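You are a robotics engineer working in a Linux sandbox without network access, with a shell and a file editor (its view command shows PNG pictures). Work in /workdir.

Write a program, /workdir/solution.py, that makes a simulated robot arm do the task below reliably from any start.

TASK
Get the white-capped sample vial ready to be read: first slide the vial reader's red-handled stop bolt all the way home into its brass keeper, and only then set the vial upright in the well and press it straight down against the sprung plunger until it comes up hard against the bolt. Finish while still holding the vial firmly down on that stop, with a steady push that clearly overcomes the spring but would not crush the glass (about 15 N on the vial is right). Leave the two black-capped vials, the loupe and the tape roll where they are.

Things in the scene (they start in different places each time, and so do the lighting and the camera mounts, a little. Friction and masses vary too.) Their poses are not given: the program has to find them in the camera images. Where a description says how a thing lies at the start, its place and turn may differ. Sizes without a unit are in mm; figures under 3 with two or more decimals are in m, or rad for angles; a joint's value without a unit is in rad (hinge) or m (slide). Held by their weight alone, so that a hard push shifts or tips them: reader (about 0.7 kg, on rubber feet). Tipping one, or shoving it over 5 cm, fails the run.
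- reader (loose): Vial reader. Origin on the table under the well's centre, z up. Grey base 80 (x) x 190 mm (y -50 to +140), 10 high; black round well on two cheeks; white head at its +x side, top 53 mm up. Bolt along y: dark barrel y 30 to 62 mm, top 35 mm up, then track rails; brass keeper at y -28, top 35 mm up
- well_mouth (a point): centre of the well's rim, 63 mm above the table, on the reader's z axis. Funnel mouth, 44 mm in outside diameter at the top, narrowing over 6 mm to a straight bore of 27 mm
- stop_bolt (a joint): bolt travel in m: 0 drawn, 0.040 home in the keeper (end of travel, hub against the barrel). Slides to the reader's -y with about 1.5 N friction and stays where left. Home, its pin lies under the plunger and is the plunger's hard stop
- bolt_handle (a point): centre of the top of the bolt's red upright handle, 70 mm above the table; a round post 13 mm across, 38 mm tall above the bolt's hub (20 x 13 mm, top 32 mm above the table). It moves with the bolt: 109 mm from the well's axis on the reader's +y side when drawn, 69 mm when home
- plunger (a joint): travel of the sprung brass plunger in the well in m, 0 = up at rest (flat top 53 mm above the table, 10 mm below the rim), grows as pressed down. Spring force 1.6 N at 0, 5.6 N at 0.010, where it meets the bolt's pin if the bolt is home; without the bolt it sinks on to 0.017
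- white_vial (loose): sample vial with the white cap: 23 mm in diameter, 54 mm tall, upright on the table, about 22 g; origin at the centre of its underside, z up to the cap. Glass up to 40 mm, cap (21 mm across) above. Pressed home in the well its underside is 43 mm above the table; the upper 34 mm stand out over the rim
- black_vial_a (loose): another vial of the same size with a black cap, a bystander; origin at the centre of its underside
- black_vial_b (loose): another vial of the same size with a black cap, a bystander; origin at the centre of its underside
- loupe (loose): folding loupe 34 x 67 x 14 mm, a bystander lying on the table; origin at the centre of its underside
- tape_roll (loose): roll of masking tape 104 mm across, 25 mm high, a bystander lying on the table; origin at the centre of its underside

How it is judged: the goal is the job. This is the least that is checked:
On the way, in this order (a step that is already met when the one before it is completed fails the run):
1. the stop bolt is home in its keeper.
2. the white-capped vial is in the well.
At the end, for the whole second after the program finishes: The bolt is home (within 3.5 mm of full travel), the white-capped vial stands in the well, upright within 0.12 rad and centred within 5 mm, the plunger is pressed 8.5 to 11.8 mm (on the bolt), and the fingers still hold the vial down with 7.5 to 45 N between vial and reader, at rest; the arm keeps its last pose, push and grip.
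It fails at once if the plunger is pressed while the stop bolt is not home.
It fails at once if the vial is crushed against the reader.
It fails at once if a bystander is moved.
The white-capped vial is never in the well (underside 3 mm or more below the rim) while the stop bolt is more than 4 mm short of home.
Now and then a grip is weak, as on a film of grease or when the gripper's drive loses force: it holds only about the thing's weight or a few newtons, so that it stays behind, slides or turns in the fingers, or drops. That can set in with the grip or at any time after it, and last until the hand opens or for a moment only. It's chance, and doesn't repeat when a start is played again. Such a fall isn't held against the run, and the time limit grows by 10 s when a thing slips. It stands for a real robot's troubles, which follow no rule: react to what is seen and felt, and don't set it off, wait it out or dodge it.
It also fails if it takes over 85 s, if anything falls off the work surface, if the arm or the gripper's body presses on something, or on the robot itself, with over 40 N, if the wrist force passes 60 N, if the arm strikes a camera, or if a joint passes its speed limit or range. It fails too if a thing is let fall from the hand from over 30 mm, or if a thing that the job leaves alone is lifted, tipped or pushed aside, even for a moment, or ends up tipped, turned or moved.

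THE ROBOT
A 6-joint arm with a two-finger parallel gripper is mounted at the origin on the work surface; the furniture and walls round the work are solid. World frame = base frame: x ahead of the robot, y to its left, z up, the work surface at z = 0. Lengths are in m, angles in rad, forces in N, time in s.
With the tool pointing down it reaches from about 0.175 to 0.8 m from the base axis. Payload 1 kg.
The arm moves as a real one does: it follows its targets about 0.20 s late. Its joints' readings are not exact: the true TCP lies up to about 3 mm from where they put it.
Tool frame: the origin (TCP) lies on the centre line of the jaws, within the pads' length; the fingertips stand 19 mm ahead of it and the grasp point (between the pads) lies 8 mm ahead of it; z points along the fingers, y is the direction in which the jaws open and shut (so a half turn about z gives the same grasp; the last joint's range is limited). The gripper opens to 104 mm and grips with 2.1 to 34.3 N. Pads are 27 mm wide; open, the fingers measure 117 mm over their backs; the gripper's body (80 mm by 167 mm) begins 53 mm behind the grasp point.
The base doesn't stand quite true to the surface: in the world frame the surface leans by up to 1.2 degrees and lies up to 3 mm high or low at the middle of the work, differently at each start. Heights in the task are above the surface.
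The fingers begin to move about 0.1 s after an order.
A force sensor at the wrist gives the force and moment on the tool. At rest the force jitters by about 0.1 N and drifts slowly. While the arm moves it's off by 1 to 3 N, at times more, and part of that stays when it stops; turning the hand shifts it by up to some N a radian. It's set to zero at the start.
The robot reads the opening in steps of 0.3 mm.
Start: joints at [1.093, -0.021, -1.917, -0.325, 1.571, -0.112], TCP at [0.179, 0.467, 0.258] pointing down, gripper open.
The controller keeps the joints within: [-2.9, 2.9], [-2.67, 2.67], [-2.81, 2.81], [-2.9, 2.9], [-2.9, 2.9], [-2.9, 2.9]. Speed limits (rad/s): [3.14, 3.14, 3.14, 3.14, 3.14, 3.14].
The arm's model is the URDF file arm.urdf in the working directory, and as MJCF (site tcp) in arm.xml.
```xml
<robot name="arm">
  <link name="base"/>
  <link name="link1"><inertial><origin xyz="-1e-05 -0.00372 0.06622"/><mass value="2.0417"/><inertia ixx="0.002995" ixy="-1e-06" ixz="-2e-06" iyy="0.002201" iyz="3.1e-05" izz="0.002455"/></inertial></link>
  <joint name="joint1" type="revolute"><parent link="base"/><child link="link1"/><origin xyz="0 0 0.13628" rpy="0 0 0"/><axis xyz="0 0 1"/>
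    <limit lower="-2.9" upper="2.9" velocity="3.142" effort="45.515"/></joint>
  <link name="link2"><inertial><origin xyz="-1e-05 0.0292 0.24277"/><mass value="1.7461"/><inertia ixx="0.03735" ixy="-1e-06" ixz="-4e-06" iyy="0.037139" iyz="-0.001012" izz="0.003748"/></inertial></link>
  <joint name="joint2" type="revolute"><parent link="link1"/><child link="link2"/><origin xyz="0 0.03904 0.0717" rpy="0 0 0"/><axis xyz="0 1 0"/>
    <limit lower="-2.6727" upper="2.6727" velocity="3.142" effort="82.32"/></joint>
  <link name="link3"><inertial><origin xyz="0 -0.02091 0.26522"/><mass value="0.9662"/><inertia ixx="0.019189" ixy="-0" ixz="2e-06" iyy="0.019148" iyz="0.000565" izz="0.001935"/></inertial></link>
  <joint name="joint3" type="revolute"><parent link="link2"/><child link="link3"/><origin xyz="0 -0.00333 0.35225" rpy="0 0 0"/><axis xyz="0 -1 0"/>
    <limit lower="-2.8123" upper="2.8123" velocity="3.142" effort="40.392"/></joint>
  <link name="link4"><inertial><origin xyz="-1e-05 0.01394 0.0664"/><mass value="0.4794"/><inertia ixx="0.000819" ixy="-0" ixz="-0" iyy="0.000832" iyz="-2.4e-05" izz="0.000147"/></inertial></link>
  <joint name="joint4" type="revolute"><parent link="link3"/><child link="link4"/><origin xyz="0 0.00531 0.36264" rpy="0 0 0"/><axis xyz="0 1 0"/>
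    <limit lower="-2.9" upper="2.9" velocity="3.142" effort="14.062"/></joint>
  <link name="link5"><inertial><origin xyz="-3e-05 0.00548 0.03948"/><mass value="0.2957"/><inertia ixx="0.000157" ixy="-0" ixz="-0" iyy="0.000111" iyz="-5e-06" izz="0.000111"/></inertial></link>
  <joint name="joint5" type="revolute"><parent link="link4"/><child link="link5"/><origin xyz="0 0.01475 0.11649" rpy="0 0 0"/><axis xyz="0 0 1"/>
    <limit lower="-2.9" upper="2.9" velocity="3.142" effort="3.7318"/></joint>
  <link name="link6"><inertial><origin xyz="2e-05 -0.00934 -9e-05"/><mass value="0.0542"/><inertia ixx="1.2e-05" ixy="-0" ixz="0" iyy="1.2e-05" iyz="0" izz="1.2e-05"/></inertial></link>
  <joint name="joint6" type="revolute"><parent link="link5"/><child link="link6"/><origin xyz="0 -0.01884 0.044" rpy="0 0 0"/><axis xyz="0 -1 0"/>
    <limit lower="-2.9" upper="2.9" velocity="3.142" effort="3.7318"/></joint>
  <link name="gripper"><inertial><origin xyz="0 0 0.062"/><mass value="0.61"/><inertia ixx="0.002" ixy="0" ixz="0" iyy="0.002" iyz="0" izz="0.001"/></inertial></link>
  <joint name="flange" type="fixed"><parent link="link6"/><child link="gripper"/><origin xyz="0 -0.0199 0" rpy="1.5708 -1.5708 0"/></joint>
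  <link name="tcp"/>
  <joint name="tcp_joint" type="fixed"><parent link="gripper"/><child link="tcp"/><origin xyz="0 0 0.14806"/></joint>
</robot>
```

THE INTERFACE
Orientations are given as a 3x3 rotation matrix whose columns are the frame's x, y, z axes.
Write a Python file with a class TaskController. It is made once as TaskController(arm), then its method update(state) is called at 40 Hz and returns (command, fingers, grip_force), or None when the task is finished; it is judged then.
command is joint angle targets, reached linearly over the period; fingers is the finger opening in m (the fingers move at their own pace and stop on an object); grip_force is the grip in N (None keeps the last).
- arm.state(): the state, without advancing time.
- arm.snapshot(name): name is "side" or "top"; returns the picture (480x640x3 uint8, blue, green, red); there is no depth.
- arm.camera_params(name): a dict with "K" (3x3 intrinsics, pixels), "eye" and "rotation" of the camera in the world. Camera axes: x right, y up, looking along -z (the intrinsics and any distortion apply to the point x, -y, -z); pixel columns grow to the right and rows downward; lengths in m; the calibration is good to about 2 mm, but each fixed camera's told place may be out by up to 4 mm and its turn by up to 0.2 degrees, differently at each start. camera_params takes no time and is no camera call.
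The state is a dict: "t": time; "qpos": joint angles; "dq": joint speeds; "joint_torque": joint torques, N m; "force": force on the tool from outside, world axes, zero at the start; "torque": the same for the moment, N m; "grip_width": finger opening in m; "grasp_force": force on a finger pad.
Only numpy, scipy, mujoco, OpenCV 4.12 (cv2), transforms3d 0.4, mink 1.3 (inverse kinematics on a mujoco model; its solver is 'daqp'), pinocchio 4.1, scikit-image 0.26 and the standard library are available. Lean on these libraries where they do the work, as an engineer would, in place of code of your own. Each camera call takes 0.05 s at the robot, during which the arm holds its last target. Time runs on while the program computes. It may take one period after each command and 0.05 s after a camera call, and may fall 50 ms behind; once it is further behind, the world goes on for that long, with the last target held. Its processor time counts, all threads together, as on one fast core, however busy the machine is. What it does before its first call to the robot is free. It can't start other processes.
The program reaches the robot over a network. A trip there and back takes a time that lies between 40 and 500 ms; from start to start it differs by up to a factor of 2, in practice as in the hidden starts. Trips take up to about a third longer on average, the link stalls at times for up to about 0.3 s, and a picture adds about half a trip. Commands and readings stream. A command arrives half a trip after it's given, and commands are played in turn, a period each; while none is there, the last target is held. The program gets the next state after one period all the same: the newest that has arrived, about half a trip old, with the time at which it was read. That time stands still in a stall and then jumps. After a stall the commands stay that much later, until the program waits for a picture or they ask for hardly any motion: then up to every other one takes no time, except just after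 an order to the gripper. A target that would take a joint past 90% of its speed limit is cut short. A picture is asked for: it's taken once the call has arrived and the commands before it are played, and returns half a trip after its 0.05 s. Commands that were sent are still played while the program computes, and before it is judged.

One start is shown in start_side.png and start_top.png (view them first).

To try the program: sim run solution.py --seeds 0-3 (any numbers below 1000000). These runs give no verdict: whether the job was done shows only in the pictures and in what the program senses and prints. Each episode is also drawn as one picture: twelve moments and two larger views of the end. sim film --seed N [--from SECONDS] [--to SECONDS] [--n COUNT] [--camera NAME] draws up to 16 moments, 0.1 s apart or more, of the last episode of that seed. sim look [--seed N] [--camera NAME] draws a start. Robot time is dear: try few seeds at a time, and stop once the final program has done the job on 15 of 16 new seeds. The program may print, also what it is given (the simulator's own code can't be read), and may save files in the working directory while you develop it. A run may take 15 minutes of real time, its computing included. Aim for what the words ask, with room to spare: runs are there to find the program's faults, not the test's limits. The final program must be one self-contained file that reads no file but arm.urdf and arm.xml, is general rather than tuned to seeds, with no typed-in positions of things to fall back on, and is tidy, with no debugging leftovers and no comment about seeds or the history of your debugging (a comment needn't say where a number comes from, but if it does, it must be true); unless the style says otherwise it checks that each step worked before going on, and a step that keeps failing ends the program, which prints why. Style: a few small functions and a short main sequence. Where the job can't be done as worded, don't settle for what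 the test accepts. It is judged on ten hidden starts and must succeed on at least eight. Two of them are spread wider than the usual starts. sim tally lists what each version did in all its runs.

View /workdir/start_side.png

View /workdir/start_top.png

```bash
cd /workdir; ls -la; cat arm.xml; sim --help; nproc
```

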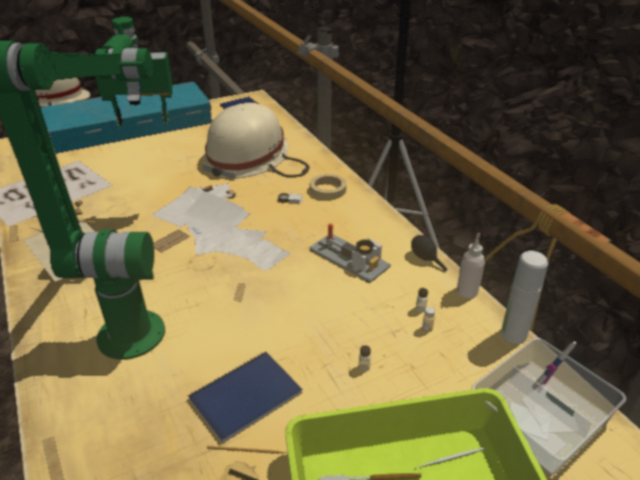

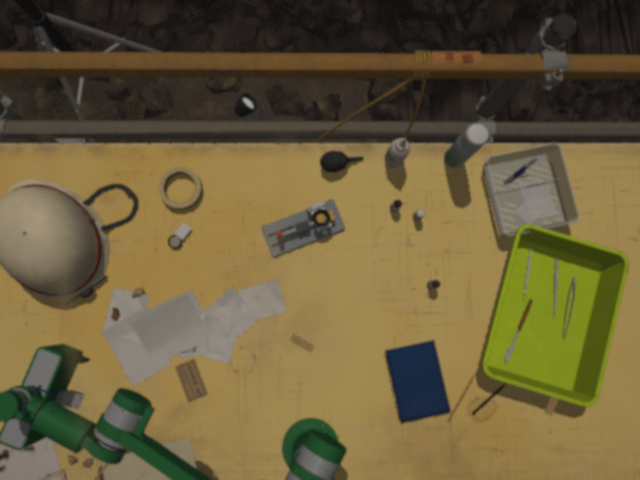

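```text
total 752
drwxr-xr-x  3 agent agent   4096 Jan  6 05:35 .
drwxr-xr-x 23 root  root    4096 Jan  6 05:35 ..
-rw-r--r--  1 agent agent   3043 Jan  1  1970 arm.urdf
-rw-r--r--  1 agent agent   2084 Jan  1  1970 arm.xml
drwxr-xr-x  2 agent agent   4096 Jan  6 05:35 pics
-rw-r--r--  1 agent agent 373065 Jan  1  1970 start_side.png
-rw-r--r--  1 agent agent 370852 Jan  1  1970 start_top.png
<mujoco model="arm">
  <compiler angle="radian" eulerseq="XYZ"/>
  <worldbody>
    <body name="link1" pos="0 0 0.13628" euler="0 0 0">
      <joint name="joint1" axis="0 0 1" range="-2.9 2.9" armature="0.184"/>
      <inertial pos="-1e-05 -0.00372 0.06622" mass="2.0417" fullinertia="0.002995 0.002201 0.002455 -1e-06 -2e-06 3.1e-05"/>
      <body name="link2" pos="0 0.03904 0.0717" euler="0 0 0">
        <joint name="joint2" axis="0 1 0" range="-2.6727 2.6727" armature="0.3"/>
        <inertial pos="-1e-05 0.0292 0.24277" mass="1.7461" fullinertia="0.03735 0.037139 0.003748 -1e-06 -4e-06 -0.001012"/>
        <body name="link3" pos="0 -0.00333 0.35225" euler="0 0 0">
          <joint name="joint3" axis="0 -1 0" range="-2.8123 2.8123" armature="0.105"/>
          <inertial pos="0 -0.02091 0.26522" mass="0.9662" fullinertia="0.019189 0.019148 0.001935 -0 2e-06 0.000565"/>
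          <body name="link4" pos="0 0.00531 0.36264" euler="0 0 0">
            <joint name="joint4" axis="0 1 0" range="-2.9 2.9" armature="0.0207"/>
            <inertial pos="-1e-05 0.01394 0.0664" mass="0.4794" fullinertia="0.000819 0.000832 0.000147 -0 -0 -2.4e-05"/>
            <body name="link5" pos="0 0.01475 0.11649" euler="0 0 0">
              <joint name="joint5" axis="0 0 1" range="-2.9 2.9" armature="0.00583"/>
              <inertial pos="-3e-05 0.00548 0.03948" mass="0.2957" fullinertia="0.000157 0.000111 0.000111 -0 -0 -5e-06"/>
              <body name="link6" pos="0 -0.01884 0.044" euler="0 0 0">
                <joint name="joint6" axis="0 -1 0" range="-2.9 2.9" armature="0.00248"/>
                <inertial pos="2e-05 -0.00934 -9e-05" mass="0.0542" fullinertia="1.2e-05 1.2e-05 1.2e-05 -0 0 0"/>
                <body name="gripper" pos="0 -0.0199 0" euler="1.5708 -1.5708 0">
                  <inertial pos="0 0 0.062" mass="0.61" diaginertia="0.002 0.002 0.001"/>
                  <site name="tcp" pos="0 0 0.14806"/>
                </body>
              </body>
            </body>
          </body>
        </body>
      </body>
    </body>
  </worldbody>
</mujoco>usage: sim [-h] {run,look,film,tally} ...

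positional arguments:
  {run,look,film,tally}

options:
  -h, --help            show this help message and exit
4
```

```bash
cd /workdir; for c in run look film tally; do sim $c --help; done; ls pics; python -c "import mujoco,sys;print(mujoco.__version__,sys.version)"; python -c "
import cv2
a=cv2.imread('start_top.png')[170:310,240:460];b=cv2.imread('start_side.png')[205:345,280:500]
import numpy as np
cv2.imwrite('z.png',cv2.resize(np.vstack([a,b]),None,fx=5,fy=5,interpolation=cv2.INTER_CUBIC))"
```

View /workdir/z.png

```text
usage: sim run [-h] [--seeds SEEDS] [--film] program

positional arguments:
  program

options:
  -h, --help     show this help message and exit
  --seeds SEEDS
  --film
usage: sim look [-h] [--seed SEED] [--camera CAMERA]

options:
  -h, --help       show this help message and exit
  --seed SEED
  --camera CAMERA
usage: sim film [-h] [--seed SEED] [--from START] [--to STOP] [--n N]
                [--camera CAMERA]

options:
  -h, --help       show this help message and exit
  --seed SEED
  --from START
  --to STOP
  --n N
  --camera CAMERA
usage: sim tally [-h] [program]

positional arguments:
  program

options:
  -h, --help  show this help message and exit
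3.10.0 3.13.15 (main, Aug  5 2026, 12:25:43) [GCC 15.3.0]
```

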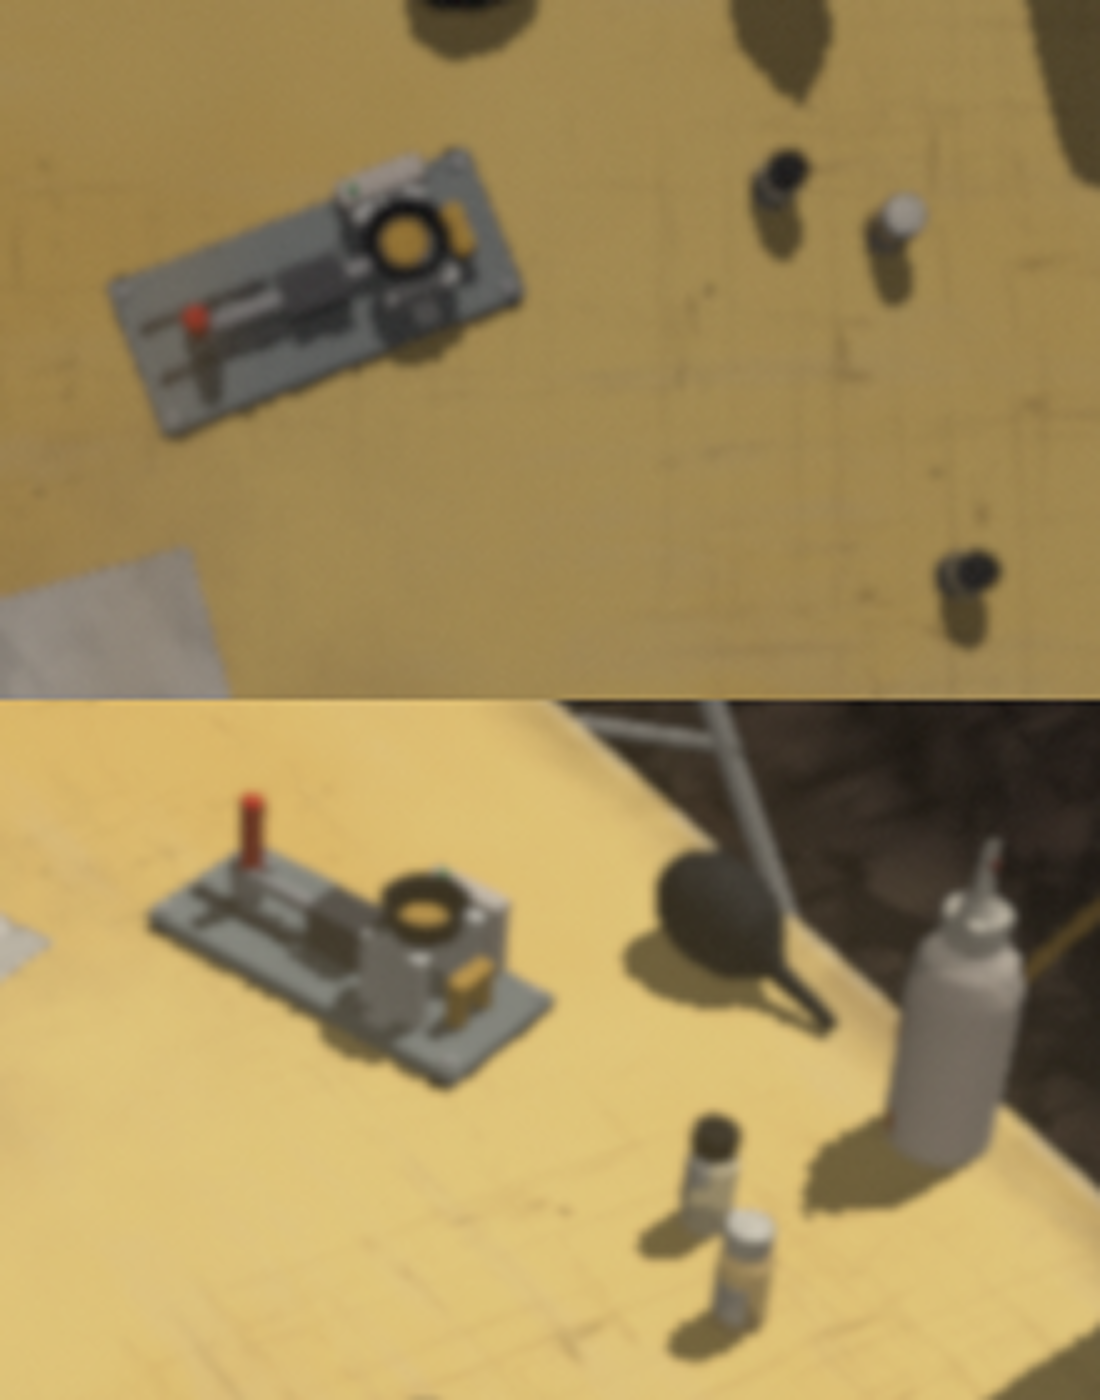

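```bash
cd /workdir; sim look --seed 1; sim look --seed 2 --camera top; ls pics
mkdir -p data; cat > grab.py <<'E'
import numpy as np, pickle, time, os
class TaskController:
    def __init__(s, arm):
        d={}
        print(arm.state())
        for n in ("top","side"):
            d[n]=[arm.snapshot(n) for _ in range(2)]; d[n+"_p"]=arm.camera_params(n); print(d[n+"_p"], arm.state()["t"])
        pickle.dump(d,open("data/g%d.pkl"%len(os.listdir("data")),"wb"))
    def update(s, st): return None
E
sim run grab.py --seeds 0-1; ls data pics
```

```text
picture: /workdir/pics/look_1.png
picture: /workdir/pics/look_2.png
look_1.png
look_2.png
seed 0: ran (1.81 s)
  peaks (forces smoothed over 0.04 s; joint_speed as a share of its limit): {'wrist_N': 0.02, 'joint_speed': 0.0}
  printed:
    {'t': 0.0, 'qpos': array([ 1.09528538, -0.01917278, -1.91654199, -0.32009264,  1.5724329 ,
           -0.11182902]), 'dq': array([ 4.50546595e-04, -3.02607793e-04, -1.29211582e-03, -4.62273033e-04,
           -4.47102704e-04, -6.26245532e-05]), 'joint_torque': array([-2.81190478e-02, -8.56322434e+00,  1.00986315e+01, -1.84534912e+00,
           -9.86176314e-03,  1.61780893e-03]), 'force': array([0., 0., 0.]), 'torque': array([-5.65933526e-05, -7.96286552e-04,  4.81682016e-04]), 'grasp_force': 0.0, 'grip_width': 0.103896}
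    {'K': array([[569.71588278,   0.        , 314.22185825],
           [  0.        , 569.71588278, 237.94943785],
           [  0.        ,   0.        ,   1.        ]]), 'eye': array([0.32002489, 0.0054869 , 1.37998528]), 'rotation': array([[ 0.0040752 ,  0.99346612, -0.11405462],
           [-0.99995082,  0.00301718, -0.00944749],
           [-0.00904164,  0.11408752,  0.99342956]])} 0.225
    {'K': array([[579.84156797,   0.        , 332.18033305],
           [  0.        , 579.84156797, 234.61948017],
           [  0.        ,   0.        ,   1.        ]]), 'eye': array([-0.05442672, -0.94426867,  0.84057341]), 'rotation': array([[ 0.86997184,  0.30485068, -0.38757588],
           [-0.49250479,  0.49853993, -0.71337015],
           [-0.02424933,  0.81149492,  0.58385612]])} 0.4833
seed 1: ran (2.0 s)
  peaks (forces smoothed over 0.04 s; joint_speed as a share of its limit): {'wrist_N': 0.02, 'joint_speed': 0.0}
  printed:
    {'t': 0.0, 'qpos': array([ 1.09539529, -0.02055863, -1.92027534, -0.32017021,  1.57254745,
           -0.1119105 ]), 'dq': array([-2.63847210e-04, -1.19296578e-04, -6.11000412e-04,  5.55624566e-04,
           -4.51324956e-05,  5.33964468e-04]), 'joint_torque': array([-2.00177587e-01, -1.04366209e+01,  9.11721142e+00, -1.81859551e+00,
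           -2.36939977e-02,  3.73182678e-03]), 'force': array([0., 0., 0.]), 'torque': array([0.00922941, 0.00615259, 0.00347774]), 'grasp_force': 0.0, 'grip_width': 0.103896}
    {'K': array([[569.71588278,   0.        , 314.22185825],
           [  0.        , 569.71588278, 237.94943785],
           [  0.        ,   0.        ,   1.        ]]), 'eye': array([0.34457185, 0.01090873, 1.37621564]), 'rotation': array([[-0.01920092,  0.99713105, -0.07321883],
           [-0.99978634, -0.01858815,  0.00904133],
           [ 0.00765439,  0.07337679,  0.99727492]])} 0.3083
    {'K': array([[579.84156797,   0.        , 332.18033305],
           [  0.        , 579.84156797, 234.61948017],
           [  0.        ,   0.        ,   1.        ]]), 'eye': array([-0.02267991, -0.92869483,  0.88017435]), 'rotation': array([[ 0.87743481,  0.31470872, -0.36203117],
           [-0.47917835,  0.53997961, -0.69196108],
           [-0.02227674,  0.78062824,  0.62459851]])} 0.6583
2 run
data:
g0.pkl
g1.pkl

pics:
look_1.png
look_2.png
```

```bash
cd /workdir; for s in 2 3 4 5 6 7 8 9 10 11 12 13; do sim look --seed $s >/dev/null; done; python -c "
import cv2,numpy as np
print(cv2.imread('pics/look_1.png').shape)"
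```

View /workdir/pics/look_1.png

```text
(480, 640, 3)
```

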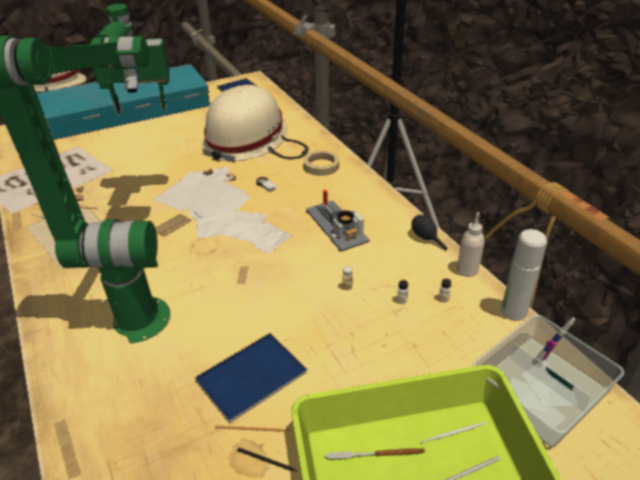

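```bash
cd /workdir; mkdir -p looks; for s in $(seq 0 23); do for c in top side; do sim look --seed $s --camera $c >/dev/null; cp pics/look_$s.png looks/${c}_$s.png; done; done; python -c "
import cv2,numpy as np
for c,(y0,y1,x0,x1) in (('top',(110,350,150,510)),('side',(150,390,200,560))):
  ims=[cv2.imread(f'looks/{c}_{s}.png')[y0:y1,x0:x1] for s in range(24)]
  cv2.imwrite(f'm_{c}.png',np.vstack([np.hstack(ims[i*4:i*4+4]) for i in range(6)]))"
```

View /workdir/m_top.png

View /workdir/m_side.png

```text
cp: cannot stat 'pics/look_0.png': No such file or directory
cp: cannot stat 'pics/look_0.png': No such file or directory
[ WARN:0@0.007] global loadsave.cpp:275 findDecoder imread_('looks/top_0.png'): can't open/read file: check file path/integrity
Traceback (most recent call last):
  File "<string>", line 4, in <module>
    ims=[cv2.imread(f'looks/{c}_{s}.png')[y0:y1,x0:x1] for s in range(24)]
         ~~~~~~~~~~~~~~~~~~~~~~~~~~~~~~~~^^^^^^^^^^^^^
TypeError: 'NoneType' object is not subscriptable
```

```text
The path /workdir/m_top.png does not exist. Please provide a valid path.
```

```text
The path /workdir/m_side.png does not exist. Please provide a valid path.
```

```bash
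cd /workdir; ls pics | head -40; for s in 24; do for c in top side; do sim look --seed $s --camera $c >/dev/null; cp pics/look_$s.png looks/${c}_$s.png; done; done; python -c "
import cv2,numpy as np
for c,(y0,y1,x0,x1) in (('top',(110,350,150,510)),('side',(150,390,200,560))):
  ims=[cv2.imread(f'looks/{c}_{s}.png')[y0:y1,x0:x1] for s in range(1,25)]
  cv2.imwrite(f'm_{c}.png',np.vstack([np.hstack(ims[i*4:i*4+4]) for i in range(6)]))"
```

View /workdir/m_top.png

View /workdir/m_side.png

```text
look_1.png
look_10.png
look_11.png
look_12.png
look_13.png
look_14.png
look_15.png
look_16.png
look_17.png
look_18.png
look_19.png
look_2.png
look_20.png
look_21.png
look_22.png
look_23.png
look_24.png
look_25.png
look_26.png
look_27.png
look_28.png
look_29.png
look_3.png
look_30.png
look_31.png
look_32.png
look_33.png
look_34.png
look_35.png
look_36.png
look_37.png
look_38.png
look_39.png
look_4.png
look_40.png
look_41.png
look_42.png
look_43.png
look_44.png
look_45.png
```

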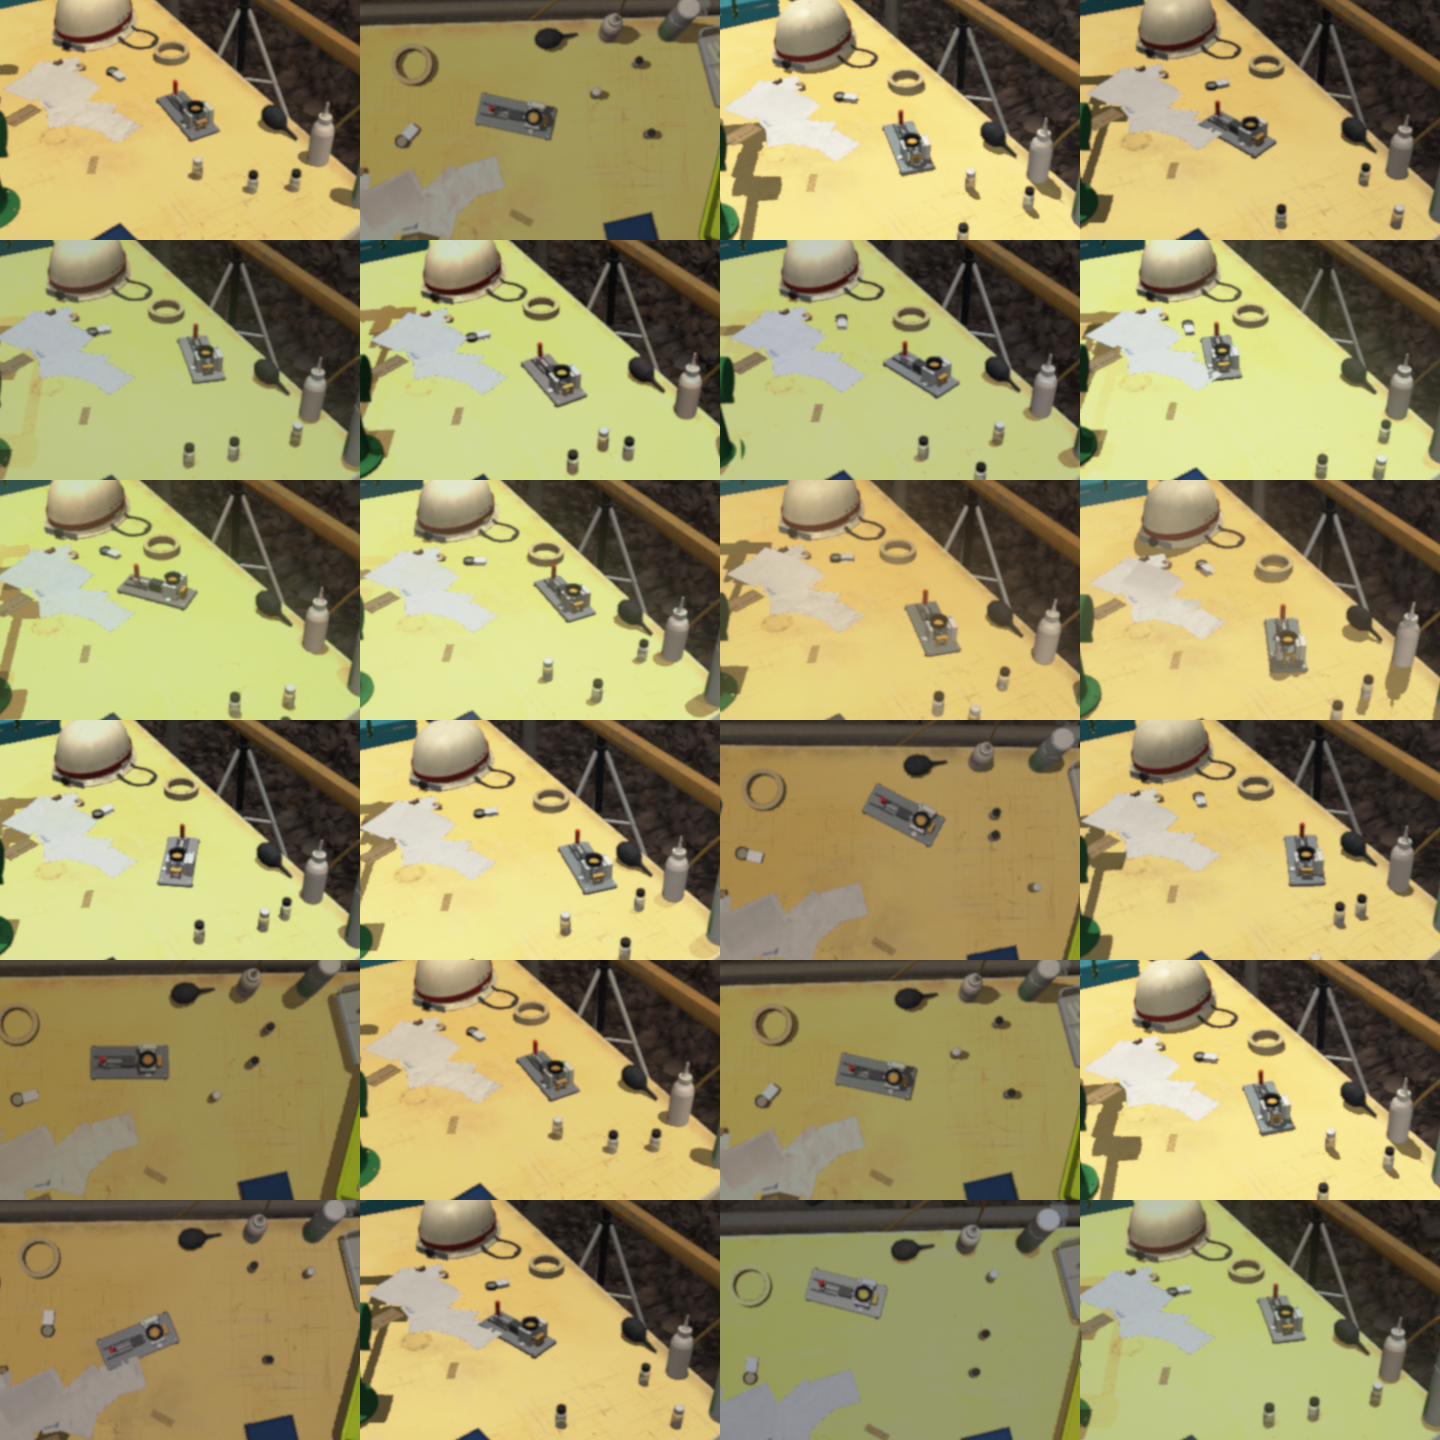

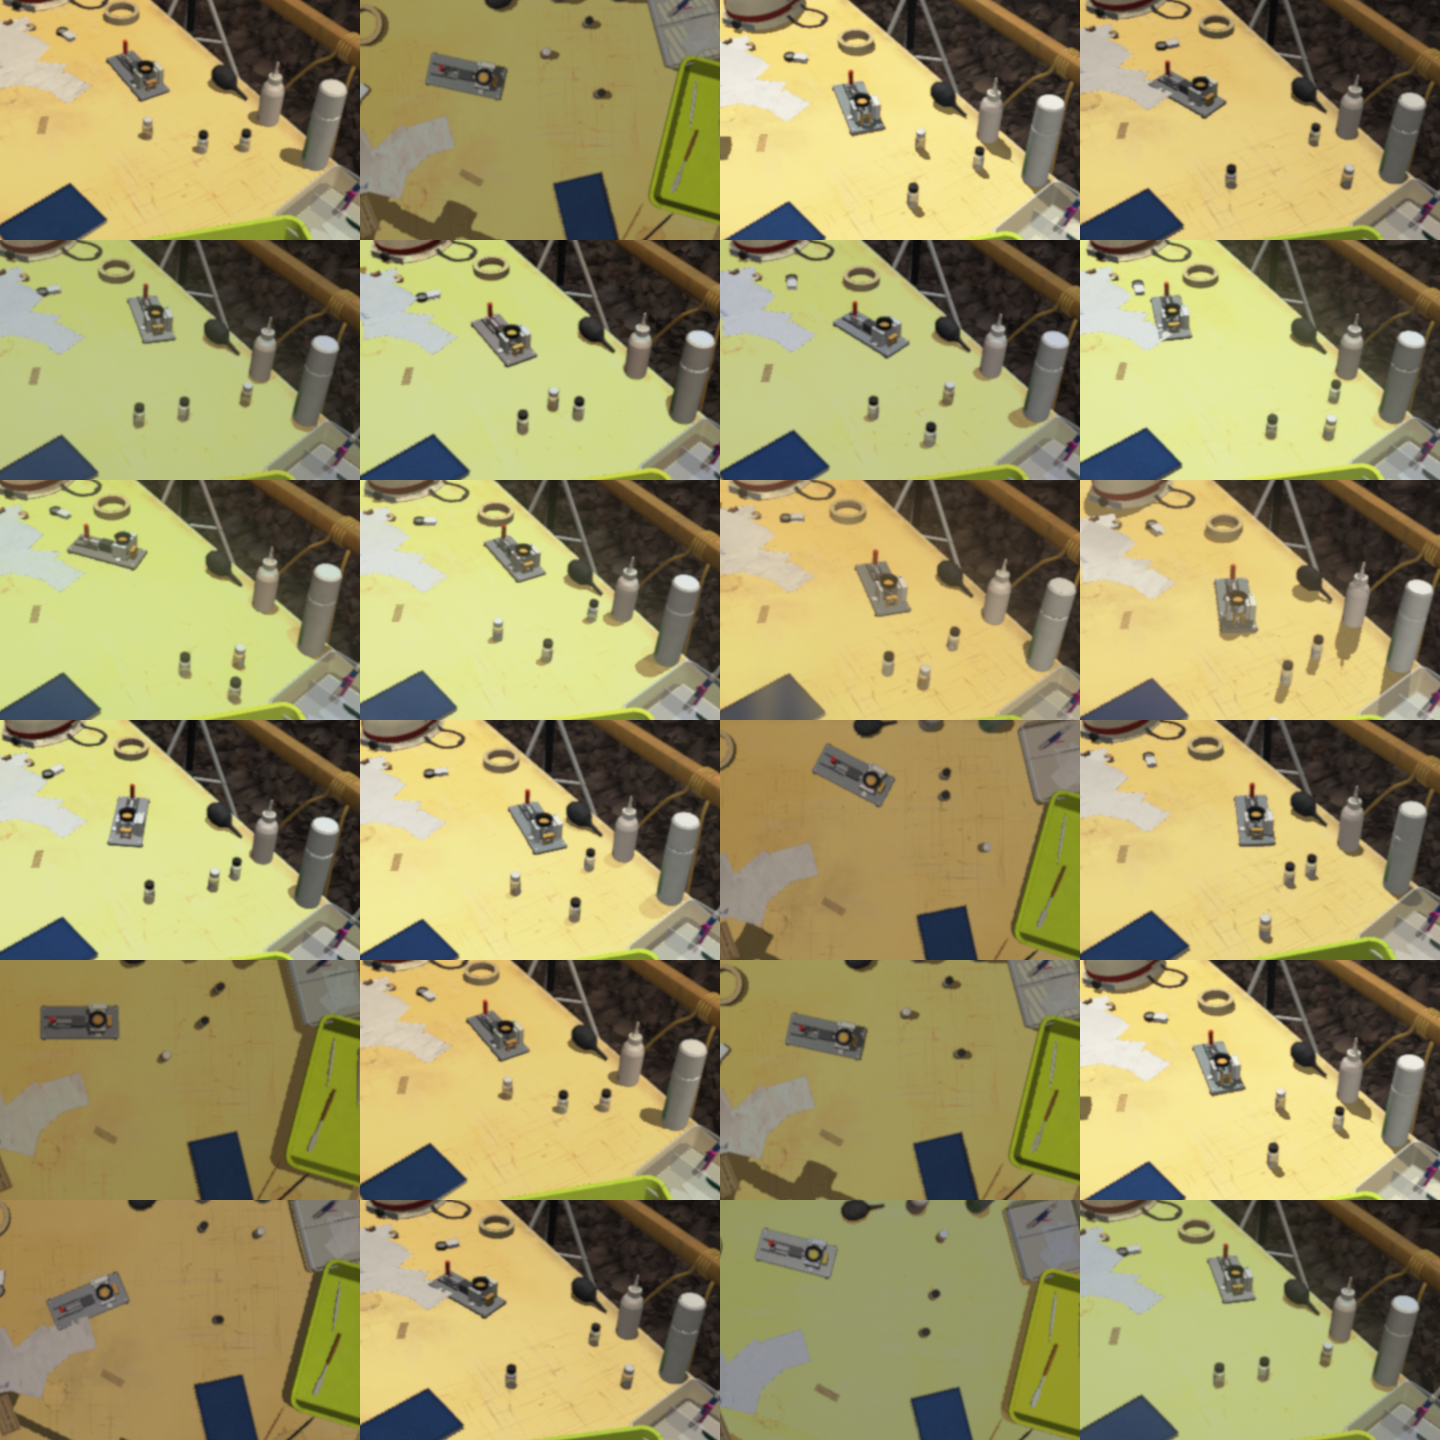

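```bash
cd /workdir; rm -rf looks pics/look*; sed -i 's/range(2)/range(1)/; s/print(arm.state())/pass/; s/print(d\[n+"_p"\], arm.state()\["t"\])/print(arm.state()["t"])/' grab.py; sim run grab.py --seeds 2-21 | grep -v -e peaks -e printed | tr '\n' ' '; python -c "
import cv2,numpy as np,pickle
D=[pickle.load(open(f'data/g{i}.pkl','rb')) for i in range(20)]
for c,(y0,y1,x0,x1) in (('top',(110,350,150,510)),('side',(150,390,200,560))):
  ims=[d[c][0][y0:y1,x0:x1] for d in D]
  cv2.imwrite(f'm_{c}.png',np.vstack([np.hstack(ims[i*4:i*4+4]) for i in range(5)]))"
```

View /workdir/m_top.png

```text
seed 2: ran (1.67 s)     0.1417     0.325 seed 3: ran (1.57 s)     0.1083     0.25 seed 4: ran (1.62 s)     0.1167     0.275 seed 5: ran (1.61 s)     0.125     0.2667 seed 6: ran (1.67 s)     0.1417     0.3333 seed 7: ran (1.57 s)     0.1083     0.2417 seed 8: ran (1.62 s)     0.125     0.2917 seed 9: ran (1.59 s)     0.1167     0.2583 seed 10: ran (1.57 s)     0.1083     0.2417 seed 11: ran (1.64 s)     0.1333     0.3083 seed 12: ran (1.62 s)     0.1333     0.2917 seed 13: ran (1.57 s)     0.1167     0.25 seed 14: ran (1.61 s)     0.125     0.275 seed 15: ran (1.67 s)     0.15     0.325 seed 16: ran (1.59 s)     0.1167     0.25 seed 17: ran (1.57 s)     0.1083     0.2417 seed 18: ran (1.57 s)     0.1083     0.2417 seed 19: ran (1.66 s)     0.1333     0.3167 seed 20: ran (1.63 s)     0.1333     0.3 seed 21: ran (1.56 s)     0.1083     0.2333 20 run
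```

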